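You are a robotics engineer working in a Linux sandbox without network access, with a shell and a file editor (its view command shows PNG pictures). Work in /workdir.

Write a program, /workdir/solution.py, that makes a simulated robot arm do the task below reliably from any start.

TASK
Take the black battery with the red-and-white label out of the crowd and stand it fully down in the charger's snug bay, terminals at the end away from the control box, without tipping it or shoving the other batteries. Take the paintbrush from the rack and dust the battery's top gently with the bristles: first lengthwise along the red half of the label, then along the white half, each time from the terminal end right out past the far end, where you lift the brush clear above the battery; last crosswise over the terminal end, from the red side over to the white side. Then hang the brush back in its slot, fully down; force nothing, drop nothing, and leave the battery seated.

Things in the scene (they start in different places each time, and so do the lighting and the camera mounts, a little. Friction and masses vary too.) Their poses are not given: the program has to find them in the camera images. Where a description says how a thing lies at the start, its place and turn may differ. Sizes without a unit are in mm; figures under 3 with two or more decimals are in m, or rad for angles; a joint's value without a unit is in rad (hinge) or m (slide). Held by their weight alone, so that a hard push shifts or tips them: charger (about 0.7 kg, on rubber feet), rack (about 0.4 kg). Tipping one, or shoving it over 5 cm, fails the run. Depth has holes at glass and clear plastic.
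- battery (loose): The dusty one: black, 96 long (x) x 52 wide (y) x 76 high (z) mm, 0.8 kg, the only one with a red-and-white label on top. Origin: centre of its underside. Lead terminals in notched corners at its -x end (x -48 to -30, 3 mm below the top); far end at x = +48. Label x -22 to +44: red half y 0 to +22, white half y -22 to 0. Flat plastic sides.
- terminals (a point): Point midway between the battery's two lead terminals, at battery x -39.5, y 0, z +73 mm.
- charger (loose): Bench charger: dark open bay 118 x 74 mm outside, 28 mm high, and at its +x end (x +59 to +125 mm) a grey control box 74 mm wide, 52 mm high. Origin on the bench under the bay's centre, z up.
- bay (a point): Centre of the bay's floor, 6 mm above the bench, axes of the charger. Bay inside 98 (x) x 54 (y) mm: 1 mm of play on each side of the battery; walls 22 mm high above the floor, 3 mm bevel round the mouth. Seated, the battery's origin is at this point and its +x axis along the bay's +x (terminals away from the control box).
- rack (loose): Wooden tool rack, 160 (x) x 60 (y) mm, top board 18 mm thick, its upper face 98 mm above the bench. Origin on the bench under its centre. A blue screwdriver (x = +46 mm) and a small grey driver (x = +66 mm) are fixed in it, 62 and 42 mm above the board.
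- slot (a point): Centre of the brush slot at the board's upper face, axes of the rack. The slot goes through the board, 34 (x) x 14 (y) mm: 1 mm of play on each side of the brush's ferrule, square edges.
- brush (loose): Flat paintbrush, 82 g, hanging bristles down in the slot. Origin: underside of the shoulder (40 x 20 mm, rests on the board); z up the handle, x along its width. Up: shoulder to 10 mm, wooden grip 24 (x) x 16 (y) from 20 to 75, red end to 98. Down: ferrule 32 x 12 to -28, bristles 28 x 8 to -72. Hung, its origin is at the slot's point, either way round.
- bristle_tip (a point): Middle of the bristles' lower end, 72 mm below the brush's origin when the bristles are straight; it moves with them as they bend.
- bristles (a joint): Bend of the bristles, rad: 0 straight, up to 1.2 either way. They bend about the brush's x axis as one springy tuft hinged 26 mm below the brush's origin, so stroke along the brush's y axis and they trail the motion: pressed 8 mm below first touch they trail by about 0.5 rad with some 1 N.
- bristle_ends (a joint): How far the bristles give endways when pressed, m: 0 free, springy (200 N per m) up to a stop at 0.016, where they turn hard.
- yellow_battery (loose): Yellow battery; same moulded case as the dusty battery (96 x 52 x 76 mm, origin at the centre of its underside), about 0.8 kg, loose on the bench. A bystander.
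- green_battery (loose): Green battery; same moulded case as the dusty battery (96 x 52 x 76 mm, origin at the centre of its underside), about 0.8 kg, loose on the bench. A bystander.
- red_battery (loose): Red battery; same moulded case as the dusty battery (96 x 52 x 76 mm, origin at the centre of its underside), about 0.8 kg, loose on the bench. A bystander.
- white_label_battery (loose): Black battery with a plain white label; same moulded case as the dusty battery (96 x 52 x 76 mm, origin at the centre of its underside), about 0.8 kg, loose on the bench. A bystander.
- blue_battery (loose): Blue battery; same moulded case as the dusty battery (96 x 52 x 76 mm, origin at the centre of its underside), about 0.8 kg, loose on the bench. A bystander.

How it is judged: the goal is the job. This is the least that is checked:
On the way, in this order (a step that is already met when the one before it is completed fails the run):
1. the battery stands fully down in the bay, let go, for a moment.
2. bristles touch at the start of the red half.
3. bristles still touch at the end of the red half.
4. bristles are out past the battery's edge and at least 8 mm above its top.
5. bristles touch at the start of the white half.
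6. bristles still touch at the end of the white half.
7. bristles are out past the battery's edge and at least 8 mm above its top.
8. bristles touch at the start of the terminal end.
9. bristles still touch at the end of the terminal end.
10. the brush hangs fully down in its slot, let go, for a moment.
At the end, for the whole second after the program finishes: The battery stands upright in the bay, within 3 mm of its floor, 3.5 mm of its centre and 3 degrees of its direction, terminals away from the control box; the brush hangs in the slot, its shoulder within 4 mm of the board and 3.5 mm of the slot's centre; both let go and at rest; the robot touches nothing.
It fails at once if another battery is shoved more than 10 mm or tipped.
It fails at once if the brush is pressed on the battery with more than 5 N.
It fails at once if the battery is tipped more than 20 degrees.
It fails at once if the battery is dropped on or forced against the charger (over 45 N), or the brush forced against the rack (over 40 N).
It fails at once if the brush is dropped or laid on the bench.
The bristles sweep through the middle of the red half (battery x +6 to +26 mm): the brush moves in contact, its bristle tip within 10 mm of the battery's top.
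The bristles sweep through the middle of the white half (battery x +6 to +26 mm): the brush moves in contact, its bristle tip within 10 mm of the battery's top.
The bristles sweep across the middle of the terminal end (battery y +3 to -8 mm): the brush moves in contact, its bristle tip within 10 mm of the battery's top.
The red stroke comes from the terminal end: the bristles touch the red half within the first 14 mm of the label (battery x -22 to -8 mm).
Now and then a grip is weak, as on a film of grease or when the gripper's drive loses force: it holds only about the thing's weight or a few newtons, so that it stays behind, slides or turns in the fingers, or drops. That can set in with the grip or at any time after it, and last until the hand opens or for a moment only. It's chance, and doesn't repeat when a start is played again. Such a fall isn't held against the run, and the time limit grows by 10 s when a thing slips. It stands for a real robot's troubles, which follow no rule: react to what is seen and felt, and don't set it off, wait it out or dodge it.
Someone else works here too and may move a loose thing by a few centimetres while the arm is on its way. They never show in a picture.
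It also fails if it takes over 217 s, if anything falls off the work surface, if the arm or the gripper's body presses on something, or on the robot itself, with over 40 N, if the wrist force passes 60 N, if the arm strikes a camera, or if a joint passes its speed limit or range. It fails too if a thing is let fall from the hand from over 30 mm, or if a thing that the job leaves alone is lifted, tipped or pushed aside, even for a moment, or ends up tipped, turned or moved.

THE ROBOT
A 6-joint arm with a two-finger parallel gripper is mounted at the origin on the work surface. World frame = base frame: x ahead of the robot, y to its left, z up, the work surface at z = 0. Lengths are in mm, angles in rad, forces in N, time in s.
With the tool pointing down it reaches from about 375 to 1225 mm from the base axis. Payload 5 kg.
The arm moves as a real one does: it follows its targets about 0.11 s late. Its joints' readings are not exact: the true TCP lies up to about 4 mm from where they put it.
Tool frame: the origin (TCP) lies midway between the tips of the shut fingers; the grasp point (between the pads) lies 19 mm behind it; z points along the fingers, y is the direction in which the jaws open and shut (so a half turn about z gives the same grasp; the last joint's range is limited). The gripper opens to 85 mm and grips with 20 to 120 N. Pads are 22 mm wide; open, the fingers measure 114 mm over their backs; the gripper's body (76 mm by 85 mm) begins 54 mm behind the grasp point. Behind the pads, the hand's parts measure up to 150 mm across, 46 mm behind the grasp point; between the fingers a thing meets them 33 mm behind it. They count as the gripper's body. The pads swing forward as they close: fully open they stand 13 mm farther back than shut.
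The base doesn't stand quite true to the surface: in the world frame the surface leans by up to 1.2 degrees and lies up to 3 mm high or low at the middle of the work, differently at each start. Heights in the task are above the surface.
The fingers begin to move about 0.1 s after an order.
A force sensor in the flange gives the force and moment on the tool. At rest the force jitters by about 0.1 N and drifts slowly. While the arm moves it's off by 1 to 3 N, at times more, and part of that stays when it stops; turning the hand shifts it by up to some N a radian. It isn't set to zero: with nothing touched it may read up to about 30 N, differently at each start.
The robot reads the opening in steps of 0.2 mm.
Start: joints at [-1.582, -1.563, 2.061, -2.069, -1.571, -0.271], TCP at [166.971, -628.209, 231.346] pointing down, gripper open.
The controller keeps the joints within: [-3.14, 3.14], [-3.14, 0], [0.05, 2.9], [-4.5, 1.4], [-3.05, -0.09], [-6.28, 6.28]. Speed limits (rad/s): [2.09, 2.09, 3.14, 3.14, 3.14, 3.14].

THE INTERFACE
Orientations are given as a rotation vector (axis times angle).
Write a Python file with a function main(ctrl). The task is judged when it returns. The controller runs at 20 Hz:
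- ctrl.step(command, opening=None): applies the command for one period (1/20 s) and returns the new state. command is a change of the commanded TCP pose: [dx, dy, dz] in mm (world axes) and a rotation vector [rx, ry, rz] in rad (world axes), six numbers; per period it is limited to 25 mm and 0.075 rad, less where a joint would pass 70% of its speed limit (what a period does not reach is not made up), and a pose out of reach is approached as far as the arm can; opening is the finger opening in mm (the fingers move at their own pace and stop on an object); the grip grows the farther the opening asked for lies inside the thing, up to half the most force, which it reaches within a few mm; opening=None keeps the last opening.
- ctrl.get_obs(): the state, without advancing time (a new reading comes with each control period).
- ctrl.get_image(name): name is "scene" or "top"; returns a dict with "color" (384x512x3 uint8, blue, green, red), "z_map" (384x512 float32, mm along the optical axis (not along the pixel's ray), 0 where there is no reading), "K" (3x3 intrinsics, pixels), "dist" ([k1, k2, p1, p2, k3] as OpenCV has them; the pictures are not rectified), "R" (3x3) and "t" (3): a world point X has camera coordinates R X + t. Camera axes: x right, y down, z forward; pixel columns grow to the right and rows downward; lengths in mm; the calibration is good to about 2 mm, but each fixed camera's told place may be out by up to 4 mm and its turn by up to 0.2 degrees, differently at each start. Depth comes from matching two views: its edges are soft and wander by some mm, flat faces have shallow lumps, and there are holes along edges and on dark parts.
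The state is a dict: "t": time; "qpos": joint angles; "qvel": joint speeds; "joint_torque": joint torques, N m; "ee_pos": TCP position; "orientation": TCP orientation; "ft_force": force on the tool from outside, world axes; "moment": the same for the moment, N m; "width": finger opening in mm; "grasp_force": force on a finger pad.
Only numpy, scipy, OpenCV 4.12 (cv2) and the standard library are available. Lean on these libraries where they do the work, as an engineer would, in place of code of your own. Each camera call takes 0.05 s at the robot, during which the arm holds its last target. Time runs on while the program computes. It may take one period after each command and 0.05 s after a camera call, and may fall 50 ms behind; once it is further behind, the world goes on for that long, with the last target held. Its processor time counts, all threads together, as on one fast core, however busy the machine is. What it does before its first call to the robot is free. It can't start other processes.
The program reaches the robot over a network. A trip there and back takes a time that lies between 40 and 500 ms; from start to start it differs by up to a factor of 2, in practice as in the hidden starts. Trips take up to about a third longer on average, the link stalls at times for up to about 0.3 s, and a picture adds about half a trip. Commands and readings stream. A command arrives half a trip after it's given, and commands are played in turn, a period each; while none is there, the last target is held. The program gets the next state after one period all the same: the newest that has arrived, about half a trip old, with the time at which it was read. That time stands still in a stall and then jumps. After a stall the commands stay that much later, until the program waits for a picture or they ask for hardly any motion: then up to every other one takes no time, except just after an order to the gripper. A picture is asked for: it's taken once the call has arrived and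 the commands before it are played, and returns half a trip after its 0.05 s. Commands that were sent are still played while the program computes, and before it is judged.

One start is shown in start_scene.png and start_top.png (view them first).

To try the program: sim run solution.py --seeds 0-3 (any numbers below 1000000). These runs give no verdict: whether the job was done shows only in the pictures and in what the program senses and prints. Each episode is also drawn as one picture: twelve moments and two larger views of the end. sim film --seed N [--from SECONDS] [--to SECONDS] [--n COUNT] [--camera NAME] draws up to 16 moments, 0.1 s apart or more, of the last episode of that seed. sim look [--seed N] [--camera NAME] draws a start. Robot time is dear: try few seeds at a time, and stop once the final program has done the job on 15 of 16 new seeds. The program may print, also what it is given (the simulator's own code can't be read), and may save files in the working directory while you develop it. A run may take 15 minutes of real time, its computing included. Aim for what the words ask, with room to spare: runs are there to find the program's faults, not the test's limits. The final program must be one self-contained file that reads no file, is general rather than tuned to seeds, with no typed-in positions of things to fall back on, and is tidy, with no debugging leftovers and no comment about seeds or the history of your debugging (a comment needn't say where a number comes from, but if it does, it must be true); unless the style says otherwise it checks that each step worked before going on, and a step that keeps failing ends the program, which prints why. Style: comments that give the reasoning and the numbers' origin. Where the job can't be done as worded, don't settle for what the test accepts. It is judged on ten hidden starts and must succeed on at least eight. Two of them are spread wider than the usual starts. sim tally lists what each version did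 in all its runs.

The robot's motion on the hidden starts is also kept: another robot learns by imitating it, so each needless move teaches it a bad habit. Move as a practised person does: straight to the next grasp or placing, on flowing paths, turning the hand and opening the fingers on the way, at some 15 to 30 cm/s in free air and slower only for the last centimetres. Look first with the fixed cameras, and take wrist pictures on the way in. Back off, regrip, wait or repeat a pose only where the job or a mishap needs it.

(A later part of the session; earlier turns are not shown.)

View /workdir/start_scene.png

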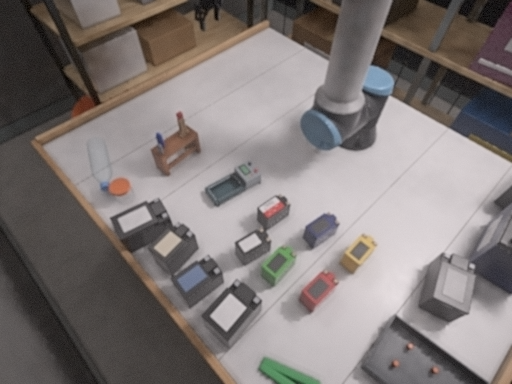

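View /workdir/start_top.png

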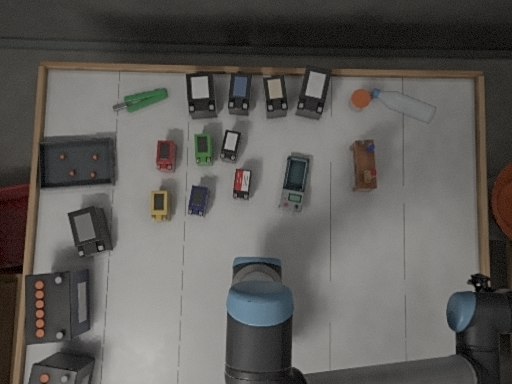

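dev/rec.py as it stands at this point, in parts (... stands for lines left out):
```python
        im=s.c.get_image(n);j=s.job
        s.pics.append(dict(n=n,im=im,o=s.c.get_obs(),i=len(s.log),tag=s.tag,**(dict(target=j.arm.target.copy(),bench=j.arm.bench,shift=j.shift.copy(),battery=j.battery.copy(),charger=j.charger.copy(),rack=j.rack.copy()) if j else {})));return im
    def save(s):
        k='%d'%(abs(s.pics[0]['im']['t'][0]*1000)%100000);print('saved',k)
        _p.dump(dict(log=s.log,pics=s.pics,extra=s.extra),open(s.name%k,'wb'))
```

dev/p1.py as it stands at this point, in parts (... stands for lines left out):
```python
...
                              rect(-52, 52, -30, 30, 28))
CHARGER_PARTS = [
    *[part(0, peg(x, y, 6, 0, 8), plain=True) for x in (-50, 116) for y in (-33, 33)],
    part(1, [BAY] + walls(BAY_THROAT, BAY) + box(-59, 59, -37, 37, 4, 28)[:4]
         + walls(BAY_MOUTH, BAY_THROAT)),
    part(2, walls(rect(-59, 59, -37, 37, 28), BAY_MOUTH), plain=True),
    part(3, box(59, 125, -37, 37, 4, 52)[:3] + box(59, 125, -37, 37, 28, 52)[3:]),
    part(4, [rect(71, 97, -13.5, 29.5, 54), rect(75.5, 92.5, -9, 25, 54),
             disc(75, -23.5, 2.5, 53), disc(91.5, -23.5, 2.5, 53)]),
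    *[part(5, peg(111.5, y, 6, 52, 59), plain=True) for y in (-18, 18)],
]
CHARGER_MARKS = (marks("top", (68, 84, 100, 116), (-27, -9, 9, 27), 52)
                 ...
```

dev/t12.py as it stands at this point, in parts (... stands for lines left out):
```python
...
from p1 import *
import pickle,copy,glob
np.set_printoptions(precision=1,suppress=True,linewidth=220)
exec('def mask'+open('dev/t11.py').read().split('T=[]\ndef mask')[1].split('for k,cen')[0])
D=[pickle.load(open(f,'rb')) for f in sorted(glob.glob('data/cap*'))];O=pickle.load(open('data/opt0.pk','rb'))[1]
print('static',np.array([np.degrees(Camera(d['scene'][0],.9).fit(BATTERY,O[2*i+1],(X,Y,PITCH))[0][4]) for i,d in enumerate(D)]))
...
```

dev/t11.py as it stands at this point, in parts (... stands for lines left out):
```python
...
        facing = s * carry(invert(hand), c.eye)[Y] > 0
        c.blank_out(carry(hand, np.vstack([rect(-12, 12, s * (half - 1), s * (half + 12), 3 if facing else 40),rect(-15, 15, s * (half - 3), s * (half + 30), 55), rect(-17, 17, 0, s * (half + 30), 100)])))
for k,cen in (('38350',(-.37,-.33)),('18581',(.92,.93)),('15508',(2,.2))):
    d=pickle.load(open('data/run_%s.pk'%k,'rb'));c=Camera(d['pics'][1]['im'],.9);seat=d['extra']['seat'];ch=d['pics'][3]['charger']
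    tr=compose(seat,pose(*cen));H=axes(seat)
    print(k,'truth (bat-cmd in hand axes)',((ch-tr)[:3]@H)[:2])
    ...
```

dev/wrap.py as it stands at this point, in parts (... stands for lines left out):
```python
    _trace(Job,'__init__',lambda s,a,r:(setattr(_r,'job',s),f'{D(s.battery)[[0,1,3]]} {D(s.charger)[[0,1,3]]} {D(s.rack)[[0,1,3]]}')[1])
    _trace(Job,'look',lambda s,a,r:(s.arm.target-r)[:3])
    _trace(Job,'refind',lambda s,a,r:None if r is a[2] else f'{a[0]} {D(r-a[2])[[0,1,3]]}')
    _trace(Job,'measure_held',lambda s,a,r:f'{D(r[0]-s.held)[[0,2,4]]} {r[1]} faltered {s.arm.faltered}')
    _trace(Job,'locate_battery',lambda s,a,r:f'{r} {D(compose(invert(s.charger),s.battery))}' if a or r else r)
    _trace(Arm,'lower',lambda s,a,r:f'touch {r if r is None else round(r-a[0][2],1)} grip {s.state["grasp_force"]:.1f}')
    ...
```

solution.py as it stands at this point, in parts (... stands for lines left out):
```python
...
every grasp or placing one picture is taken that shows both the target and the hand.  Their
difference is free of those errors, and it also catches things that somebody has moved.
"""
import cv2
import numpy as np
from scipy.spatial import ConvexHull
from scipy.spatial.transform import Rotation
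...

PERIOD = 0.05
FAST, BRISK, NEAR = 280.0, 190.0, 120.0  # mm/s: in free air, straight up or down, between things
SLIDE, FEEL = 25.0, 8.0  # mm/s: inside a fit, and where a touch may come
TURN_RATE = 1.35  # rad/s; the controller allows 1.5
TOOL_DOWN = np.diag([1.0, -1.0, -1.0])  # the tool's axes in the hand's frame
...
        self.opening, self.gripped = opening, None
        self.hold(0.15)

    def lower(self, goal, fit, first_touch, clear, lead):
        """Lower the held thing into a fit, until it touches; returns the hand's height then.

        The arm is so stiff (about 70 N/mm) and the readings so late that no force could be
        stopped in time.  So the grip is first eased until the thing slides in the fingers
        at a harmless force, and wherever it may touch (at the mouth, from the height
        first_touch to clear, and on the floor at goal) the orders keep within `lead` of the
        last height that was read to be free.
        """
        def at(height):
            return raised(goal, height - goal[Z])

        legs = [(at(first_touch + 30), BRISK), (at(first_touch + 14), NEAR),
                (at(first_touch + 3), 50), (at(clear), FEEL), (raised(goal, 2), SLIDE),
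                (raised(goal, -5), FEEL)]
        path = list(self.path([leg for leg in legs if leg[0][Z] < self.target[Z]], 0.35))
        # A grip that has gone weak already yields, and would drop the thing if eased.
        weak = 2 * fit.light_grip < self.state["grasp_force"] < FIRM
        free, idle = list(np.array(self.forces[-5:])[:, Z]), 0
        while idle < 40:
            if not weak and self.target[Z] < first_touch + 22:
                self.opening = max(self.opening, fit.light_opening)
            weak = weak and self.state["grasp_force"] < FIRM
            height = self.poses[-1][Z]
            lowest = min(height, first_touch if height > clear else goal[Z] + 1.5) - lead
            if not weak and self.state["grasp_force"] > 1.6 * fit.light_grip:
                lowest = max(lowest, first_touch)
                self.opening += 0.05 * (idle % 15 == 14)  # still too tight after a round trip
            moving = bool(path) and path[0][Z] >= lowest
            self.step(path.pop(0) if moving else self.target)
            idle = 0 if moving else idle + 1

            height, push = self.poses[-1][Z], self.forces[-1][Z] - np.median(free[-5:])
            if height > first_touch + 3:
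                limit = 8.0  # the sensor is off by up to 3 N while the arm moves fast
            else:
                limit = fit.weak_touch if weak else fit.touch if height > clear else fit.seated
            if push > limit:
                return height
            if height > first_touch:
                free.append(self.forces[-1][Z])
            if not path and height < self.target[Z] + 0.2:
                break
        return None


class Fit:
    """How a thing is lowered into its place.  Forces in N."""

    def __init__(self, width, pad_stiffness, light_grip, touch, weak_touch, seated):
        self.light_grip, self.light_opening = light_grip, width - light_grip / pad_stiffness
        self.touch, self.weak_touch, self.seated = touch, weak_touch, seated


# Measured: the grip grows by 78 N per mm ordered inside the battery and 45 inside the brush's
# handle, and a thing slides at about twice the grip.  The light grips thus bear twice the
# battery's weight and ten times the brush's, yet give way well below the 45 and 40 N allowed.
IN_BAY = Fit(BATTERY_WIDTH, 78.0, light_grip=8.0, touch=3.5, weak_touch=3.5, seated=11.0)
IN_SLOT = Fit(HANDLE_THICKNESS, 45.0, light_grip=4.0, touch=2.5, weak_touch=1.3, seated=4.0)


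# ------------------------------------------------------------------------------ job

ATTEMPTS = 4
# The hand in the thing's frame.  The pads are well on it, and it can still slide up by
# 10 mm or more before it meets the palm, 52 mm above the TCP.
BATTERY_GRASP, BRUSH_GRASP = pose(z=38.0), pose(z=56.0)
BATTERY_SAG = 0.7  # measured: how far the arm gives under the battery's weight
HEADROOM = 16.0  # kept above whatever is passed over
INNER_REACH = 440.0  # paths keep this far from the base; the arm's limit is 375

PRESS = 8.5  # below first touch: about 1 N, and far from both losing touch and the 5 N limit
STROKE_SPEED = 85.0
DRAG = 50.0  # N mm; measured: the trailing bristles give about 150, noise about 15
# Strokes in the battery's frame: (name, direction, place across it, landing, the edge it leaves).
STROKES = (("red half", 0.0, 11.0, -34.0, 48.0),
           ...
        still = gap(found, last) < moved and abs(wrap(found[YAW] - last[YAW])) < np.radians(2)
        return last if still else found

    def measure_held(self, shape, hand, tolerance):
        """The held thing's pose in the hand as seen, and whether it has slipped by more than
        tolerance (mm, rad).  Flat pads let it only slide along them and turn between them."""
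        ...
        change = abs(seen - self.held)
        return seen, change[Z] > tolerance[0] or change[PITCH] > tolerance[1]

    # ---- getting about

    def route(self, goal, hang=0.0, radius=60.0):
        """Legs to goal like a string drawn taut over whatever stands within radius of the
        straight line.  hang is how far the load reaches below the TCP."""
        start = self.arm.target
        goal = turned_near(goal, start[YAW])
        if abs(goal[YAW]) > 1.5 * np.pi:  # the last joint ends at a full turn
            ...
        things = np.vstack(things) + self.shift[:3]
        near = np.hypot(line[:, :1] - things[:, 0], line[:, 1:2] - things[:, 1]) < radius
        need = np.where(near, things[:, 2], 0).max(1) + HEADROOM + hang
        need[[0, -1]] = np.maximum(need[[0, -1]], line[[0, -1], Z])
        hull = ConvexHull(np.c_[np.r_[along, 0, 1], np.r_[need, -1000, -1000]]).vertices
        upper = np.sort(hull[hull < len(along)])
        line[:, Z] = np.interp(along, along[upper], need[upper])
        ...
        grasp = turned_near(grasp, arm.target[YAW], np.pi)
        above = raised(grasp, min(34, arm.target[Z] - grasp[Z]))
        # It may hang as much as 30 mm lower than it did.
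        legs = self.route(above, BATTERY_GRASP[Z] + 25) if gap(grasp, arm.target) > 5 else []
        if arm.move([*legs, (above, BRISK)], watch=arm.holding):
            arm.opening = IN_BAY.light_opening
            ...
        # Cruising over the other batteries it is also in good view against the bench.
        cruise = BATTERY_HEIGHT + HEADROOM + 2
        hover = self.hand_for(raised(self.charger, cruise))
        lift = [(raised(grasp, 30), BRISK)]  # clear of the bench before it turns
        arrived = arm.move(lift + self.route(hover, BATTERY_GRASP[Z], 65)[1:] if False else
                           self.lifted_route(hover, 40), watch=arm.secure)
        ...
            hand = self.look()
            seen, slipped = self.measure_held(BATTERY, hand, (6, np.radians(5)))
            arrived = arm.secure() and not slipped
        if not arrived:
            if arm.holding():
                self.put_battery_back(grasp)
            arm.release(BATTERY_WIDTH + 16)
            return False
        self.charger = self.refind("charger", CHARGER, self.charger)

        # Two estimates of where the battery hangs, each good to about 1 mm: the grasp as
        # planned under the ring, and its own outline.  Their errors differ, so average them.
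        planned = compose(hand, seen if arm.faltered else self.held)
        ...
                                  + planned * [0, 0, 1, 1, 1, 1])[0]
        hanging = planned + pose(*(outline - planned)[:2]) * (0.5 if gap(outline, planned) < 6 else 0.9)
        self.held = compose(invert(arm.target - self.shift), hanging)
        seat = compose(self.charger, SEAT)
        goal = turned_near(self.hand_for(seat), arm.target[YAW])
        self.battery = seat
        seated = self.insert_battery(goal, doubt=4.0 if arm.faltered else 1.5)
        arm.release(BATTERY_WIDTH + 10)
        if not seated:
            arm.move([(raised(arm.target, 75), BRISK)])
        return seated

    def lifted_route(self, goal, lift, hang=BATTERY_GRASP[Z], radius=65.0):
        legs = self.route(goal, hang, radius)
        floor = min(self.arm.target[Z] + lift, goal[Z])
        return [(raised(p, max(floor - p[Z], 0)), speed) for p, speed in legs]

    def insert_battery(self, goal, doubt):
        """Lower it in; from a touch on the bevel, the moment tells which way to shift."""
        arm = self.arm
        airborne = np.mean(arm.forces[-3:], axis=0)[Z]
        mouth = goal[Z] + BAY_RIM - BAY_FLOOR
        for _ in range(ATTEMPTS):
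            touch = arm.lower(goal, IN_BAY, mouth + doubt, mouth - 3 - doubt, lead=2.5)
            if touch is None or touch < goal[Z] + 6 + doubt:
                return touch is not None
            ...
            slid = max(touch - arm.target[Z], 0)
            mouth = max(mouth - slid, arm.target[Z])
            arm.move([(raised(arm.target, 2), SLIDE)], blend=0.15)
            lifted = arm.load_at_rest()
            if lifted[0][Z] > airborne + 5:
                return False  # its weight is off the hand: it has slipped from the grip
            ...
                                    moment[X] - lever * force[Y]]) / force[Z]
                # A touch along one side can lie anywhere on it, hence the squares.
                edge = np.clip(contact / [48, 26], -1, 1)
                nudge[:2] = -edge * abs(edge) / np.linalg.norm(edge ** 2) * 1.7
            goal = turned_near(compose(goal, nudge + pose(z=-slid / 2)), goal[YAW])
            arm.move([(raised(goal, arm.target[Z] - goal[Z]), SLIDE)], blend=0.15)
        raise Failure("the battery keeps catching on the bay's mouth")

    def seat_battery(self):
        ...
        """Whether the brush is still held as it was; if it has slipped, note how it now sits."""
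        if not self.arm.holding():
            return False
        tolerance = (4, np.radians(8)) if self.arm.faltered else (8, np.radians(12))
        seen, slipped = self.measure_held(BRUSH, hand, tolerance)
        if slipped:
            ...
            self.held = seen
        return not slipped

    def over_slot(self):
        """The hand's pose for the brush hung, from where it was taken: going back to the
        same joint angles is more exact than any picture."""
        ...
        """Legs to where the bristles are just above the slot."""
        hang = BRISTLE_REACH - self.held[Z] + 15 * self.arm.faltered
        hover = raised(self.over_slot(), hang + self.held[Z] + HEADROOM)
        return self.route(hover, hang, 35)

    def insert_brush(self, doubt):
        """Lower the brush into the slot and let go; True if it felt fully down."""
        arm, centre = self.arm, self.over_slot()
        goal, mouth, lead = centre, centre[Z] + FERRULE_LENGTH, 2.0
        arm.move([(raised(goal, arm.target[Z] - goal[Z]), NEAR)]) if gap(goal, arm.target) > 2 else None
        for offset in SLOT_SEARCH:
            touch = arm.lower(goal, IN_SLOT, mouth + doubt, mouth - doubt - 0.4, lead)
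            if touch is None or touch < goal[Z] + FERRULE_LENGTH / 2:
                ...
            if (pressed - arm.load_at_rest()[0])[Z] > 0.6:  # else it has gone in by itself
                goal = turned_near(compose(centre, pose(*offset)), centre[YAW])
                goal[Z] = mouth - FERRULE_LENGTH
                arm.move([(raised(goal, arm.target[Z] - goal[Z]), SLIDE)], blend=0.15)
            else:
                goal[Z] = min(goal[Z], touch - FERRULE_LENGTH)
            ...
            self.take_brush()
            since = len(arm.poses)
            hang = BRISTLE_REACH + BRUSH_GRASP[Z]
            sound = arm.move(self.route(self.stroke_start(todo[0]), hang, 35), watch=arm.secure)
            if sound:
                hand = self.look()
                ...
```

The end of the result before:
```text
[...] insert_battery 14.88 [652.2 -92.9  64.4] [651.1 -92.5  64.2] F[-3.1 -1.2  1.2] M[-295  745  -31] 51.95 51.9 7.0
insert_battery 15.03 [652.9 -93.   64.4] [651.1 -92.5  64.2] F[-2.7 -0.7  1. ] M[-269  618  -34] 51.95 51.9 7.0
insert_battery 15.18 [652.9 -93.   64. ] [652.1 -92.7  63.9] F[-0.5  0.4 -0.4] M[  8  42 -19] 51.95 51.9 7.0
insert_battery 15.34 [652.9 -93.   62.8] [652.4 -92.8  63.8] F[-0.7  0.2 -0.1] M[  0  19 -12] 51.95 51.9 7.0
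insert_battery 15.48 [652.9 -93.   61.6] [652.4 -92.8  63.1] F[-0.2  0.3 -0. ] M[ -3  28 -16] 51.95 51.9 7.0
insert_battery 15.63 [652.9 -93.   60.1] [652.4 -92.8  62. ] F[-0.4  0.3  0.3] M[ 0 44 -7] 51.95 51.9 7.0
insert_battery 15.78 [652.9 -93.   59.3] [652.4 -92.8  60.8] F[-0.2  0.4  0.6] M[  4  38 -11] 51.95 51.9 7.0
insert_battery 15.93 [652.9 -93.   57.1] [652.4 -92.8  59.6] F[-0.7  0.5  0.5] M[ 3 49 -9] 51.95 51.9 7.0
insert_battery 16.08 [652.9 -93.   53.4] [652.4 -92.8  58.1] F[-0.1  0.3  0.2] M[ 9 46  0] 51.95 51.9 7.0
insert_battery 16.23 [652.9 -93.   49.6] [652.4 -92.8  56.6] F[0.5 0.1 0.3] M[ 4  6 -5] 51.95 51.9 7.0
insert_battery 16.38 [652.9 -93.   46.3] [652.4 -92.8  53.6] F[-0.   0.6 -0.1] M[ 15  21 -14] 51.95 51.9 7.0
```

```bash
cd /workdir; sed -i "s|k='%d'%(abs(s.pics\[0\]\['im'\]\['t'\]\[0\]\*1000)%100000)|k='%d_%d'%(abs(s.pics[0]['im']['t'][0]*1000)%100000,_t.time()%100000)|" dev/rec.py
cat > dev/t14.py <<'E'
import sys;sys.path.insert(0,'dev')
from p1 import *
import pickle,glob
np.set_printoptions(precision=1,suppress=True,linewidth=220)
D=[pickle.load(open(f,'rb')) for f in sorted(glob.glob('data/cap*'))]
G=Shape(BATTERY_PARTS[:5]+[part(2,[rect(-18,40,-17,17,76)])],marks('top',range(-40,41,10),(-18,0,18),76)+[m for m in BATTERY_MARKS if m[0]=='air'])
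out=[]
for d in D:
    a,b=Camera(d['top'][0],.5),Camera(d['scene'][0],.9)
    m=cv2.morphologyEx(((abs(a.height-76)<10)).astype(np.uint8),cv2.MORPH_OPEN,square(7));n,lab,st,cen=cv2.connectedComponentsWithStats(m);A=[];B=[]
    t=a.find_near(BATTERY,a.find_anywhere(BATTERY)[0],15)[0]
    for i in range(1,n):
        r=a.rays[int(cen[i,1]),int(cen[i,0])];p=a.eye+r*(76-a.eye[2])/r[2]
        if not(250<st[i,4]<600 and 330<p[0]<720 and -100<p[1]<480):continue
        S=BATTERY if gap(p,t[:3])<30 else G
        x=a.find_near(S,pose(*p[:2]),15)[0];y=b.find_near(S,x,20)[0];A.append(x);B.append(y)
    x=a.find_near(RACK_WITH_BRUSH,a.find_anywhere(RACK_WITH_BRUSH)[0],15)[0];A.append(x);B.append(b.find_near(RACK_WITH_BRUSH,x,20)[0])
    A,B=np.array(A),np.array(B);za,zb=A[:,0]+1j*A[:,1],B[:,0]+1j*B[:,1];c=np.polyfit(za,zb,1);e=zb-np.polyval(c,za)
    ch=a.find_near(CHARGER,a.find_anywhere(CHARGER)[0],15)[0];w=np.polyval(c,ch[0]+1j*ch[1]);ref=pose(w.real,w.imag,0,ch[3]+np.angle(c[0]))
    s=b.fit(CHARGER,ref)[0]
    print(len(A),'scale %.2f%% rot %.2f'%((abs(c[0])-1)*100,np.degrees(np.angle(c[0]))),'res',abs(e),'charger',(s-ref)[:2],np.degrees(s-ref)[3].round(1),'ch',ch[:2])
    out.append((ref,ch))
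pickle.dump(out,open('data/ref.pk','wb'))
E
python3 dev/t14.py
```

```text
7 scale -0.27% rot -0.08 res [0.5 0.3 0.4 0.4 1.6 0.6 0.7] charger [1.  0.3] 0.1 ch [ 549.1 -172.1]
7 scale 0.54% rot -0.06 res [1.1 0.7 0.5 0.5 0.7 0.4 0.4] charger [0.7 0.7] 0.1 ch [467.   22.3]
7 scale 0.27% rot 0.12 res [0.4 0.4 0.3 0.6 0.4 0.5 0.3] charger [0.7 1.4] 0.2 ch [ 498.7 -128.9]
7 scale 0.09% rot 0.27 res [0.6 1.3 0.2 0.4 0.5 0.9 0.6] charger [1.  0.5] -0.3 ch [646.2 -91.4]
7 scale 0.19% rot -0.07 res [0.2 0.1 0.2 0.5 0.5 0.1 0.1] charger [1.2 1.4] -0.7 ch [ 424.6 -138.7]
6 scale -0.18% rot 0.22 res [0.8 0.9 0.8 0.3 0.6 0.5] charger [0.5 0.5] 0.0 ch [552.   20.4]
7 scale -0.73% rot 0.02 res [0.8 0.8 0.3 0.4 0.3 0.3 0.4] charger [1.3 0.2] -0.2 ch [ 618.2 -158.2]
6 scale 0.08% rot -0.25 res [0.6 0.3 0.4 0.4 0.7 0.1] charger [0.4 1.1] 0.2 ch [ 625.7 -164.9]
7 scale 0.38% rot -0.03 res [0.1 0.4 0.3 0.4 1.1 0.2 0.4] charger [0.2 0.1] 0.1 ch [481.7 -31. ]
6 scale 0.54% rot -0.02 res [0.6 0.5 0.5 0.3 0.6 0.4] charger [1.2 0.8] 0.0 ch [ 495.7 -172. ]
7 scale -0.30% rot 0.09 res [0.1 0.1 0.9 0.2 0.5 0.8 0.1] charger [ 0.7 -0.3] -0.2 ch [482.5 -18.9]
7 scale 0.13% rot 0.06 res [1.1 1.2 0.2 0.2 0.1 0.4 0.2] charger [0.9 0.5] 0.0 ch [624.9 -87.4]
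```

```bash
cd /workdir; cat > dev/t15.py <<'E'
import sys;sys.path.insert(0,'dev')
from p1 import *
import pickle,glob
np.set_printoptions(precision=2,suppress=True,linewidth=220)
D=[pickle.load(open(f,'rb')) for f in sorted(glob.glob('data/cap*'))];R=pickle.load(open('data/ref.pk','rb'))
C=[Camera(d['scene'][0],.9) for d in D];Tp=[Camera(d['top'][0],.5) for d in D]
def mk(z0=4,feet=8,shadow=0,dz=54,kz=59,plain=True,bev=3,split=0,zb=25):
    M=rect(-49-bev,49+bev,-27-bev,27+bev,28);Th=rect(-49,49,-27,27,zb);P=[]
    if shadow:P+=[part(-1,walls(rect(-59-shadow,125+shadow,-37-shadow,37+shadow,0),rect(-50,116,-28,28,0))[:0]+walls(rect(-59-shadow,59,-37-shadow,37+shadow,0),rect(-50,59,-28,28,0))+walls(rect(59,125+shadow,-37-shadow,37+shadow,0),rect(59,116,-28,28,0))[:3])]
    if feet:P+=[part(0, peg(x, y, 6, 0, feet), plain=True) for x in (-50, 116) for y in (-33, 33)]
    P+=[part(1,[BAY]+walls(Th,BAY)+box(-59,59,-37,37,z0,28)[:4]+walls(M,Th)),part(2,walls(rect(-59,59,-37,37,28),M),plain=plain),
     part(3,box(59,125,-37,37,z0,52)[:3]+box(59,125,-37,37,28,52)[3:]),
     part(4,[rect(71,97,-13.5,29.5,dz),rect(75.5,92.5,-9,25,dz),disc(75,-23.5,2.5,53),disc(91.5,-23.5,2.5,53)]),
     *[part(5,peg(111.5,y,6,52,kz),plain=True) for y in(-18,18)]]
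    return Shape(P)
for kw in ({},dict(z0=0),dict(z0=2),dict(feet=0),dict(feet=0,z0=0),dict(shadow=2),dict(shadow=5),dict(shadow=5,z0=0),dict(shadow=5,z0=2),dict(dz=52),dict(dz=52,kz=56),dict(plain=False),dict(bev=4),dict(z0=0,dz=52.5),dict(z0=2,dz=52.5,shadow=3)):
    S=mk(**kw);e=[];q=[]
    for c,t,(r,ch) in zip(C,Tp,R):
        f=c.fit(S,r);g=t.fit(S,ch);e.append((f[0]-r-(g[0]-ch))[[0,1,3]]*[1,1,57.3]);q.append((f[1],g[1]))
    print(kw,np.mean(e,0),np.std(e,0),np.mean(q,0)*100)
E
python3 dev/t15.py
```

```text
{} [ 0.8   0.61 -0.05] [0.33 0.48 0.24] [71.71 61.11]
{'z0': 0} [ 0.56  0.01 -0.27] [0.4  0.45 0.29] [71.73 61.13]
{'z0': 2} [ 0.68  0.31 -0.16] [0.36 0.45 0.27] [72.11 61.14]
{'feet': 0} [ 0.8   0.69 -0.07] [0.33 0.54 0.27] [70.71 60.14]
{'feet': 0, 'z0': 0} [ 0.54  0.07 -0.27] [0.4  0.47 0.31] [71.19 60.25]
{'shadow': 2} [ 0.62  0.25 -0.13] [0.43 0.4  0.29] [72.28 62.  ]
{'shadow': 5} [ 0.68  0.51 -0.05] [0.36 0.72 0.21] [71.49 61.65]
{'shadow': 5, 'z0': 0} [ 0.52  0.17 -0.15] [0.39 0.86 0.25] [70.94 61.65]
{'shadow': 5, 'z0': 2} [ 0.58  0.35 -0.1 ] [0.39 0.8  0.23] [71.53 61.64]
{'dz': 52} [0.43 0.58 0.04] [0.37 0.54 0.28] [71.09 61.07]
{'dz': 52, 'kz': 56} [0.3  0.57 0.11] [0.41 0.54 0.3 ] [70.79 61.  ]
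{'plain': False} [ 0.72  0.55 -0.07] [0.5  0.45 0.26] [72.41 62.04]
{'bev': 4} [ 0.81  0.62 -0.06] [0.3  0.42 0.22] [71.81 61.86]
{'z0': 0, 'dz': 52.5} [ 0.25 -0.02 -0.19] [0.42 0.44 0.3 ] [71.54 61.09]
{'z0': 2, 'dz': 52.5, 'shadow': 3} [ 0.27  0.04 -0.12] [0.47 0.47 0.27] [71.74 62.21]
/workdir/dev/p1.py:148: RuntimeWarning: invalid value encountered in divide
  self.normal = normal / np.linalg.norm(normal, axis=1, keepdims=True)
```

```bash
cd /workdir; python3 - <<'E'
s=open('dev/p1.py').read()
s=s.replace("box(-59, 59, -37, 37, 4, 28)","box(-59, 59, -37, 37, 1, 28)").replace("box(59, 125, -37, 37, 4, 52)","box(59, 125, -37, 37, 1, 52)")
s=s.replace("rect(71, 97, -13.5, 29.5, 54), rect(75.5, 92.5, -9, 25, 54)","rect(71, 97, -13.5, 29.5, 52.5), rect(75.5, 92.5, -9, 25, 52.5)").replace("peg(111.5, y, 6, 52, 59)","peg(111.5, y, 6, 52, 57.5)").replace("2.5, 53)","2.5, 52.5)")
open('dev/p1.py','w').write(s)
E
cat > dev/t16.py <<'E'
import sys;sys.path.insert(0,'dev')
from p1 import *
import pickle,glob,copy
np.set_printoptions(precision=1,suppress=True,linewidth=220)
exec('def mask'+open('dev/t11.py').read().split('T=[]\ndef mask')[1].split('for k,cen')[0])
V=[]
for k in ('38350','15508','18581'):
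    d=pickle.load(open('data/run_%s.pk'%k,'rb'));c0=Camera(d['pics'][1]['im'],.9)
    for p in d['pics']:
        if 14<p['o']['width']<17 and sum(v[0]==k for v in V)<4:
            c=copy.copy(c0);c.load(p['im']);hand=c.fit(WRIST,p['target']-p['shift'],(X,Y,Z),depth_weight=5)[0];mask(c,hand,8);c.blank_out(carry(hand,np.vstack(box(-12,12,-20,20,2,60))));V.append((k,c,hand))
def mk(p):
    return Shape([part(0,solid(rect(-p['bx'],p['bx'],-p['by'],p['by'],-72),rect(-p['bx2'],p['bx2'],-p['by2'],p['by2'],p['fz']))),part(1,box(-16,16,-6,6,p['fz'],0)),part(2,box(-20,20,-10,10,0,p['sz'])),
      part(3,walls(rect(-p['nx'],p['nx'],-p['ny'],p['ny'],p['sz']),rect(-p['gx'],p['gx'],-p['gy'],p['gy'],p['nz']))),part(4,box(-p['gx'],p['gx'],-p['gy'],p['gy'],p['nz'],75))])
p=dict(bx=14,by=4,bx2=14,by2=4,fz=-28,sz=10,nx=20,ny=9,nz=20,gx=12,gy=8)
for st in(0,2,1,1):
    P=[c.fit(mk(p),pose(z=-56),(X,Y),h,5)[0] for k,c,h in V]
    cost=lambda p:-np.mean([c.fit_step(mk(p),compose(h,q),[compose(h,q)],0,0)[1] for (k,c,h),q in zip(V,P)]);c0=cost(p)
    for n in p if st else []:
        for sg in(1,-1):
            for _ in range(4):
                q=dict(p);q[n]+=sg*st;c=cost(q)
                if c<c0-3e-4:c0,p=c,q
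                else:break
    print(p,c0);print(' xy',np.array(P)[:,:2].T)
    if st in(0,1):
      for wd in(0,5,30,100):print(' wd',wd,'z',np.array([c.fit(mk(p),pose(z=-56),(Z,),h,wd)[0][2]+56 for k,c,h in V]),'xyz',np.array([c.fit(mk(p),pose(z=-56),(X,Y,Z),h,wd)[0][2]+56 for k,c,h in V]),'from -66',np.array([c.fit(mk(p),pose(z=-66),(Z,),h,wd)[0][2]+56 for k,c,h in V]))
E
python3 dev/t16.py
```

```text
{'bx': 14, 'by': 4, 'bx2': 14, 'by2': 4, 'fz': -28, 'sz': 10, 'nx': 20, 'ny': 9, 'nz': 20, 'gx': 12, 'gy': 8} -0.7104111
 xy [[-1.6  1.9 -0.2  0.4  0.  -2.2  0.9 -2.9]
 [ 1.1  3.1 -1.1  0.6 -2.8 -1.6 -3.5 -0. ]]
 wd 0 z [ 2.9  4.4 -1.2  1.  -3.5 -2.3  5.5  0.3] xyz [-39.7 -26.3   5.4 -28.4 -46.4 -51.1 -50.3 -43. ] from -66 [ 3.   4.4 -1.2  1.  -5.9 -2.3  3.9  0.3]
 wd 5 z [ 3.   4.5 -1.2  1.  -2.7 -2.3  5.5  0.3] xyz [ 2.5  2.7  0.   1.  -1.8 -2.2 -2.6  0.1] from -66 [ 3.   4.5 -1.2  1.  -3.  -2.3  4.9  0.3]
 wd 30 z [ 2.9  4.6 -1.   1.  -1.5 -2.   4.8  0. ] xyz [ 3.3  3.3  0.2  0.9 -1.1 -2.6 -1.2 -0.4] from -66 [ 2.9  4.5 -1.   1.  -1.7 -2.8  4.8 -0.4]
 wd 100 z [ 2.8  4.9 -0.5  0.7 -1.4 -0.8  4.  -0.8] xyz [ 2.7  3.9  0.7  0.9 -1.2 -3.   0.7 -1. ] from -66 [ 2.8  0.5 -0.5  0.7 -1.4 -2.9  4.  -0.8]
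{'bx': 14, 'by': 2, 'bx2': 14, 'by2': 4, 'fz': -28, 'sz': 8, 'nx': 20, 'ny': 9, 'nz': 16, 'gx': 10, 'gy': 8} -0.71959656
 xy [[-1.6  1.9 -0.2  0.4  0.  -2.2  0.9 -2.9]
 [ 1.1  3.1 -1.1  0.6 -2.8 -1.6 -3.5 -0. ]]
{'bx': 14, 'by': 2, 'bx2': 13, 'by2': 4, 'fz': -26, 'sz': 6, 'nx': 20, 'ny': 8, 'nz': 16, 'gx': 10, 'gy': 8} -0.7497455
 xy [[-1.4  0.7  0.5 -0.7 -0.4 -0.7 -0.8  0.1]
 [ 1.2  2.8 -1.7 -0.2 -2.1 -0.9 -2.2  0.2]]
 wd 0 z [ 2.   2.6 -4.1 -0.8  1.1 -0.1  1.6  1.4] xyz [-28.1   7.4  10.1   3.3 -38.2 -38.3 -42.  -33.7] from -66 [ 2.1  2.6 -4.1 -0.8  1.3 -0.1  1.6  1.4]
 wd 5 z [ 2.1  2.5 -3.4 -0.8  1.7 -0.1  2.5  1.6] xyz [ 3.6  0.8 -0.2  0.2  2.7  1.3  2.9  2.7] from -66 [ 2.2  2.5 -3.4 -0.8  1.7  0.   2.5  1.6]
 wd 30 z [ 2.9  2.3  0.1 -0.7  2.3  0.   4.3  1.8] xyz [ 3.5  0.8 -0.2  0.   3.   1.7  3.4  3.1] from -66 [ 2.9  2.4 -0.6 -0.8  2.3 -0.   4.   1.8]
 wd 100 z [4.9 2.2 2.7 0.3 3.1 0.1 5.7 2. ] xyz [2.3 0.9 0.3 0.  2.7 1.5 4.7 3. ] from -66 [  4.7 -14.9   2.8  -0.7   3.1  -2.    5.7   2. ]
{'bx': 13, 'by': 2, 'bx2': 14, 'by2': 3, 'fz': -26, 'sz': 6, 'nx': 20, 'ny': 8, 'nz': 16, 'gx': 10, 'gy': 7} -0.7561249
 xy [[-0.   0.2  1.2 -1.  -0.5  0.2 -0.1  0.9]
 [ 0.4  2.2 -2.3 -0.8 -1.7 -0.2 -2.2  1.2]]
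 wd 0 z [ 1.8  2.9 -4.  -0.7  1.1  0.4  1.3  2.1] xyz [-20.4   7.1  15.2   3.9 -34.8 -37.6 -37.6 -31.6] from -66 [ 1.8  2.9 -4.  -0.7  1.1  0.4  1.4  2.1]
 wd 5 z [ 2.   2.9 -3.3 -0.6  1.4  0.5  2.4  2.1] xyz [ 3.9  1.5 -0.3  0.8  2.7  2.   3.9  3.2] from -66 [ 1.9  2.9 -3.3 -0.5  1.4  0.4  2.3  2.1]
 wd 30 z [ 2.6  2.9  0.7 -0.4  2.2  0.5  3.6  2.1] xyz [ 3.5  1.7 -0.5  0.8  3.   2.1  4.4  3.5] from -66 [ 2.6  2.9  0.7 -0.5  2.3  0.5  3.7  2.1]
 wd 100 z [4.8 2.5 3.5 0.4 2.8 0.7 5.5 2.6] xyz [ 3.1  1.8 -0.4  0.6  2.6  1.9  4.8  3.3] from -66 [  3.3 -32.1   3.5  -0.3   2.8   0.7   5.5   2.6]
/workdir/dev/p1.py:148: RuntimeWarning: invalid value encountered in divide
  self.normal = normal / np.linalg.norm(normal, axis=1, keepdims=True)
```

```bash
cd /workdir; python3 - <<'E'
s=open('dev/p2.py').read()
def between(a,b,new):
    global s
    i=s.index(a);j=s.index(b,i);s=s[:i]+new+s[j:]
between("    def lower(self","# ------------------------------------------------------------------------------ job",'''    def lower(self, goal, fit, first_touch, clear, lead):
        """Lower the held thing into a fit until it touches; returns the hand's height then.

        The arm is so stiff (about 70 N/mm) and the readings so late that no force could be
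        stopped in time.  So the grip is eased until the thing would slide in the fingers at
        a harmless force, and wherever it may touch (at the mouth, from the hand's height
        first_touch down to clear, and on the floor, at goal) the orders stay within `lead`
        of the last height that was read to be free.
        """
        def at(height):
            return raised(goal, height - goal[Z])

        legs = [(at(first_touch + 25), BRISK), (at(first_touch + 10), NEAR),
                (at(first_touch + 1), 40), (at(clear - lead), FEEL), (raised(goal, 1.5), SLIDE),
                (raised(goal, -5), FEEL)]
        legs = [leg for leg in legs if leg[0][Z] < self.target[Z]]
        if gap(goal, self.target) > 1:
            legs.insert(0, (at(self.target[Z]), NEAR if self.target[Z] > first_touch + 10 else SLIDE))
        path = list(self.path(legs, 0.3))
        weak = self.faltered and self.opening < fit.width - 1
        free, idle = [force[Z] for force in self.forces[-5:]], 0
        while idle < 60:
            # A grip that has gone weak yields as it is, and would drop the thing if eased.
            grip = self.state["grasp_force"]
            weak = weak and grip < FIRM
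            if not weak and self.opening < fit.width - 1:
                self.opening = fit.light_opening
            elif not weak and grip < 3 * fit.light_grip:  # trim slowly, as the reading is late
                self.opening += 0.07 * (grip - fit.light_grip) / fit.pad_stiffness

            height = self.poses[-1][Z] + fit.sag
            lowest = min(height, first_touch if height > clear else goal[Z] + 1.5) - lead
            if not weak and grip > 1.6 * fit.light_grip:
                lowest = max(lowest, first_touch) if height > clear else lowest
            moving = bool(path) and path[0][Z] >= lowest
            self.step(path.pop(0) if moving else self.target)
            idle = 0 if moving else idle + 1

            height, push = self.poses[-1][Z] + fit.sag, self.forces[-1][Z] - np.median(free[-5:])
            if height > first_touch + 4:
                limit = 8.0  # the sensor is off by up to 3 N while the arm moves fast
            else:
                limit = fit.weak_touch if weak else fit.touch if height > clear else fit.seated
            if push > limit:
                return height
            if height > first_touch:
                free.append(self.forces[-1][Z])
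            if not path and height < self.target[Z] + 0.3:
                break
        return None


class Fit(NamedTuple):
    """How a thing is lowered into its place."""
    width: float  # across the fingers
    pad_stiffness: float  # measured: grip per mm that the fingers are ordered inside it
    sag: float  # measured: how far the arm gives under its weight
    light_grip: float
    touch: float  # upward force that means it has caught on the mouth
    weak_touch: float  # any touch, if the grip has gone weak
    seated: float  # upward force that means it is fully down

    @property
    def light_opening(self):
        return self.width - self.light_grip / self.pad_stiffness


# A thing was measured to slide at twice the grip.  So the light grips bear twice the battery's
# weight and ten times the brush's, yet give way well below the 45 N and 40 N that are allowed.
IN_BAY = Fit(BATTERY_WIDTH, 78.0, 0.6, light_grip=8.0, touch=3.0, weak_touch=3.0, seated=10.0)
IN_SLOT = Fit(HANDLE_THICKNESS, 45.0, 0.0, light_grip=4.0, touch=2.5, weak_touch=1.3, seated=4.0)


''')
s=s.replace("SLIDE, FEEL = 25.0, 8.0","SLIDE, FEEL = 30.0, 6.0")
s=s.replace("BATTERY_SAG = 0.7  # measured: how far the arm gives under the battery's weight\n","")
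between("    def measure_held","    # ---- getting about",'''    def measure_held(self, shape, hand):
        """The held thing's pose in the hand as seen.  Flat pads let it only slide down
        between them and turn about the jaws' axis."""
        pivot = pose(z=GRASP_POINT)
        options = [compose(pivot + pose(pitch=turn), raised(self.held - pivot, -slide))
                   for turn in np.radians(np.arange(-48, 49, 6)) for slide in range(-8, 41, 4)]
        best = options[self.camera.best_by_depth(shape, np.array([compose(hand, p) for p in options]))]
        # The slim brush, at times seen edge-on, shows a slight turn too poorly to fit it.
        turned = abs(best[PITCH] - self.held[PITCH]) > np.radians(10)
        slight = (X, Z, PITCH) if shape is BATTERY else (Z,)
        seen, quality = self.camera.fit(shape, self.held, slight, hand, depth_weight=15)
        if turned or abs(best[Z] - seen[Z]) > 5:
            start, free = (best, (X, Z, PITCH)) if turned else (raised(seen, best[Z] - seen[Z]), slight)
            other, other_quality = self.camera.fit(shape, start, free, hand, depth_weight=15)
            if other_quality > quality + (0.01 if self.arm.faltered else 0.05):
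                seen = other
        return seen

''')
s=s.replace('''hang=0.0, radius=60.0):
        """Legs to goal like a string drawn taut over whatever stands within radius of the
        straight line.  hang is how far the load reaches below the TCP."""
        start = self.arm.target''','''hang=0.0, lift=0.0):
        """Legs to goal, like a string drawn taut over whatever stands near the straight line.
        hang is how far the load reaches below the TCP; lift, how far to go straight up first."""
        start = self.arm.target
        # Half the open hand or the load, and 40 mm for a rack that somebody has moved.
        radius = 95.0 if self.arm.gripped is None else 65.0''')
s=s.replace("        need[[0, -1]] = np.maximum(need[[0, -1]], line[[0, -1], Z])\n","        need[[0, -1]] = np.maximum(need[[0, -1]], [start[Z] + lift, goal[Z]])\n")
between("        lift = [(raised(grasp, 30)","        if not arrived:\n            if arm.holding","""        arrived = arm.move(self.route(hover, BATTERY_GRASP[Z], lift=40), watch=arm.secure)
        if not arrived and arm.secure():  # weak for a moment only, but it may hang lower now
            arrived = arm.move(self.route(raised(hover, 10), BATTERY_GRASP[Z] + 25), watch=arm.secure)
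        if arrived:
            hand = self.look()
            seen = self.measure_held(BATTERY, hand)
            slip = abs(seen - self.held)
            arrived = arm.secure() and slip[Z] < 8 and slip[PITCH] < np.radians(7)
""")
between("        # Two estimates of where","        seat = compose(self.charger, SEAT)\n        goal",'''        # Its outline beside the charger's tells where it hangs.  Unless it has slipped, its
        # height is known better from how far it was lifted, and it is square to the hand.
        hanging = compose(hand, seen)
        if not arm.faltered:
            hanging[Z:] = compose(arm.target - self.shift, raised(self.held, -IN_BAY.sag))[Z:]
        outline = self.camera.fit(BATTERY, hanging, (X, Y))[0]
        print('outline', carry(invert(hand), outline[:3]), carry(invert(hand), hanging[:3]))
        # Across, the fingers have centred it under the ring: a second opinion, nearly as good.
        across = carry(invert(hand), outline[:3])[Y]
        outline[:3] -= 0.35 * across * axes(hand)[:, Y]
        self.held = compose(invert(arm.target - self.shift), raised(outline, IN_BAY.sag * 0))
''')
s=s.replace("raised(outline, IN_BAY.sag * 0)","outline")
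s=s.replace("doubt=4.0 if arm.faltered else 1.5","doubt=4.0 if arm.faltered else 1.2")
between("    def lifted_route","    def insert_battery","")
between("            touch = arm.lower(goal, IN_BAY","            lifted = arm.load_at_rest()",'''            touch = arm.lower(goal, IN_BAY, mouth + doubt, mouth - 2 - doubt, lead=1.5)
            if touch is None or touch < goal[Z] + 6 + doubt:
                return touch is not None
            # The sensor's zero shifts with every long move, so compare with just above the touch.
            pressed = arm.load_at_rest()
            slid = max(touch - arm.target[Z], 0)
            mouth -= slid / 2
            arm.move([(raised(arm.target, slid + 2), SLIDE)], blend=0.15)
''')
s=s.replace("np.linalg.norm(edge ** 2) * 1.7\n","np.linalg.norm(edge ** 2) * 1.9  # under the 2 mm of play\n                print('contact', contact, force)\n")
s=s.replace("""            arm.move([(raised(goal, arm.target[Z] - goal[Z]), SLIDE)], blend=0.15)
        raise Failure("the battery keeps""","""        raise Failure("the battery keeps""")
s=s.replace("BATTERY_GRASP[Z] + 25) if gap","BATTERY_GRASP[Z] + 25) if gap")
between("        tolerance = (4,","    def over_slot",'''        seen = self.measure_held(BRUSH, hand)
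        slip = abs(seen - self.held)
        # The fit is good to about 3 mm, so a grip that felt sound gets the benefit of the doubt.
        slipped = slip[Z] > (5 if self.arm.faltered else 9) or slip[PITCH] > np.radians(8)
        if slipped:
            self.held = seen
        return not slipped

''')
s=s.replace("return self.route(hover, hang, 35)","return self.route(hover, hang)").replace("self.route(self.stroke_start(todo[0]), hang, 35)","self.route(self.stroke_start(todo[0]), hang)")
s=s.replace("        arm.move([(raised(goal, arm.target[Z] - goal[Z]), NEAR)]) if gap(goal, arm.target) > 2 else None\n","")
s=s.replace("""                arm.move([(raised(goal, arm.target[Z] - goal[Z]), SLIDE)], blend=0.15)
            else:""","""            else:""")
s=s.replace("centre[Z] + FERRULE_LENGTH, 2.0","centre[Z] + FERRULE_LENGTH, 1.8")
open('dev/p2.py','w').write(s)
s=open('dev/p1.py').read().replace("import cv2\n","from typing import NamedTuple\n\nimport cv2\n",1);open('dev/p1.py','w').write(s)
s=open('dev/wrap.py').read().replace("{D(r[0]-s.held)[[0,2,4]]} {r[1]}","{D(r-s.held)[[0,2,4]]}");open('dev/wrap.py','w').write(s)
E
cat > dev/go.sh <<'E'
cd /workdir; cat dev/p1.py dev/p2.py > solution.py; cat solution.py dev/rec.py dev/wrap.py > dev/w.py; sim run dev/w.py --seeds $1 | grep -v drawn
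E
sh dev/go.sh 1,4,5,6
```

```text
seed 1: ran (23.87 s, 0.59 s of it while the program computed)
  peaks (forces smoothed over 0.04 s; joint_speed as a share of its limit): {'wrist_N': 31.17, 'joint_speed': 0.36}
  printed:
    0.0-1.0 __init__ [520.   31.9  -5.5] [ 428.6 -145.6 -167.8] [ 582.  -247.7   -2.9]
    4.1-4.7 look [ 1.2 -1.8 -0.6]
    4.7-4.7 locate_battery True [-126.4 -154.3    0.   162.1    0.     0. ]
    9.1-9.7 look [ 0.5 -3.6  1. ]
    9.7-9.8 measure_held [ 3.7  0.2 -1.6] faltered False
    outline [  2.9  -1.3 -37. ] [  3.7  -0.  -37. ]
    9.8-11.5 lower touch 21.7 grip 8.6
    contact [-26.4 -30.8] [ 7.  -2.3 11.1]
    12.8-13.5 lower touch 23.6 grip 6.1
    contact [-26.7   6. ] [ 6.9 -1.9  9.9]
    15.0-16.3 lower touch 21.7 grip 6.3
    17.7-20.6 lower touch 7.8 grip 9.4
    contact [7.3 7.6] [  0.9 -14.7  37.3]
    Stopped: the battery keeps catching on the bay's mouth.
    saved 6566_21339
seed 4: ran (48.04 s, 1.64 s of it while the program computed)
  peaks (forces smoothed over 0.04 s; joint_speed as a share of its limit): {'wrist_N': 19.37, 'joint_speed': 0.57}
  printed:
    0.0-0.8 __init__ [578.7 306.    2.8] [649.  -87.9 167.9] [ 501.4 -340.6   -8.6]
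    5.2-5.7 look [ 4.1 -2.5  0.3]
    5.7-5.7 locate_battery True [ 151.7 -370.4    0.  -164.7    0.     0. ]
    10.3-10.7 look [ 0.2 -3.9  2.8]
    10.7-10.9 measure_held [ 5.4 -0.5 -1. ] faltered False
    outline [  3.8  -1.3 -36.1] [  5.4   0.  -36.1]
    11.0-14.1 lower touch 1.2 grip 9.2
    16.2-16.7 look [-1.  -4.7  1.4]
    16.7-16.8 locate_battery True [ 1.4  0.1  6.  -0.5  0.   0. ]
    20.4-20.9 look [ 2.6 -4.1  1.8]
    20.9-20.9 refind battery [0.1 0.  0. ]
    20.9-21.0 measure_held [0.  1.2 0. ] faltered False
    30.0-30.4 look [-0.9 -5.   1.2]
    drag red half [159. 156.]
    drag white half [161. 157.]
    drag terminal end [196. 188.]
    30.5-30.6 measure_held [ 0.  -2.8  0. ] faltered False
    30.6-32.0 lower touch 27.8 grip 1.8
    33.2-33.7 lower touch 28.7 grip 3.3
    34.3-34.8 lower touch 28.7 grip 3.2
    35.5-35.9 lower touch 28.6 grip 3.4
    38.1-38.5 lower touch 28.3 grip 3.7
    39.2-39.6 lower touch 27.9 grip 4.1
    40.2-40.7 lower touch 27.8 grip 3.2
    41.3-41.7 lower touch 27.7 grip 3.4
    42.4-42.8 lower touch 27.7 grip 3.5
    43.4-43.8 lower touch 27.8 grip 3.4
    44.5-44.9 lower touch 27.7 grip 3.3
    45.5-45.9 lower touch 27.7 grip 3.3
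    Stopped: the brush does not go into its slot.
    saved 18581_21367
seed 5: ran (43.62 s, 1.28 s of it while the program computed)
  peaks (forces smoothed over 0.04 s; joint_speed as a share of its limit): {'wrist_N': 21.32, 'joint_speed': 0.43}
  printed:
    0.0-0.9 __init__ [507.2 180.5 -10.2] [554.9  20.3 173.7] [ 477.7 -326.3  -13.2]
    4.5-4.9 look [ 0.2 -0.3  0.6]
    4.9-5.0 locate_battery True [  65.  -153.9    0.   176.6    0.     0. ]
    9.5-10.0 look [-1.1 -2.5  0.9]
    10.0-10.1 measure_held [ 4.2 -3.1 -1.2] faltered False
    outline [  1.8  -2.5 -38.3] [  4.2  -0.  -38.3]
    10.2-12.1 lower touch 20.0 grip 7.8
    contact [-27.1  14.4] [ 0.1 -2.5  2.1]
    13.4-14.5 lower touch 20.1 grip 7.6
    15.8-18.1 lower touch 1.7 grip 9.4
    20.3-20.7 look [-2.7 -4.2  0.9]
    20.8-20.9 locate_battery True [ 1.  -1.1  6.   1.   0.   0. ]
    26.9-27.3 look [-1.  -2.5  0.8]
    27.3-27.4 refind battery [0.1 0.3 0.2]
    27.4-27.5 measure_held [0. 0. 0.] faltered False
    36.5-36.9 look [-4.  -4.8  0.5]
    drag red half [136. 142.]
    drag white half [161. 143.]
    drag terminal end [222. 176.]
    37.0-37.1 measure_held [0.  0.7 0. ] faltered False
    37.1-40.8 lower touch -0.1 grip 4.1
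    41.7-42.2 look [-3.  -4.8  0.7]
    Done: the battery is seated and dusted, and the brush is back in its slot.
    saved 20519_21361
seed 6: ran (23.15 s, 0.57 s of it while the program computed)
  peaks (forces smoothed over 0.04 s; joint_speed as a share of its limit): {'wrist_N': 13.16, 'joint_speed': 0.54}
  printed:
    0.0-0.8 __init__ [531.7 285.9  -0.7] [ 623.  -152.6  176.5] [ 436.1 -279.4   -5.1]
    4.8-5.3 look [-1.1 -0.8  1.6]
    5.3-5.3 locate_battery True [ 117.4 -432.2    0.  -177.6    0.     0. ]
    9.9-10.3 look [-2.8 -6.4  1.3]
    10.3-10.4 measure_held [ 2.2 -0.5 -0.9] faltered False
    outline [  1.7   0.9 -38.9] [  2.2  -0.  -38.9]
    10.5-12.8 lower touch 19.4 grip 8.3
    14.1-15.3 lower touch 20.0 grip 7.9
    16.8-17.8 lower touch 20.6 grip 7.9
    19.3-20.1 lower touch 21.2 grip 7.9
    Stopped: the battery keeps catching on the bay's mouth.
    saved 39939_21339
4 run
```

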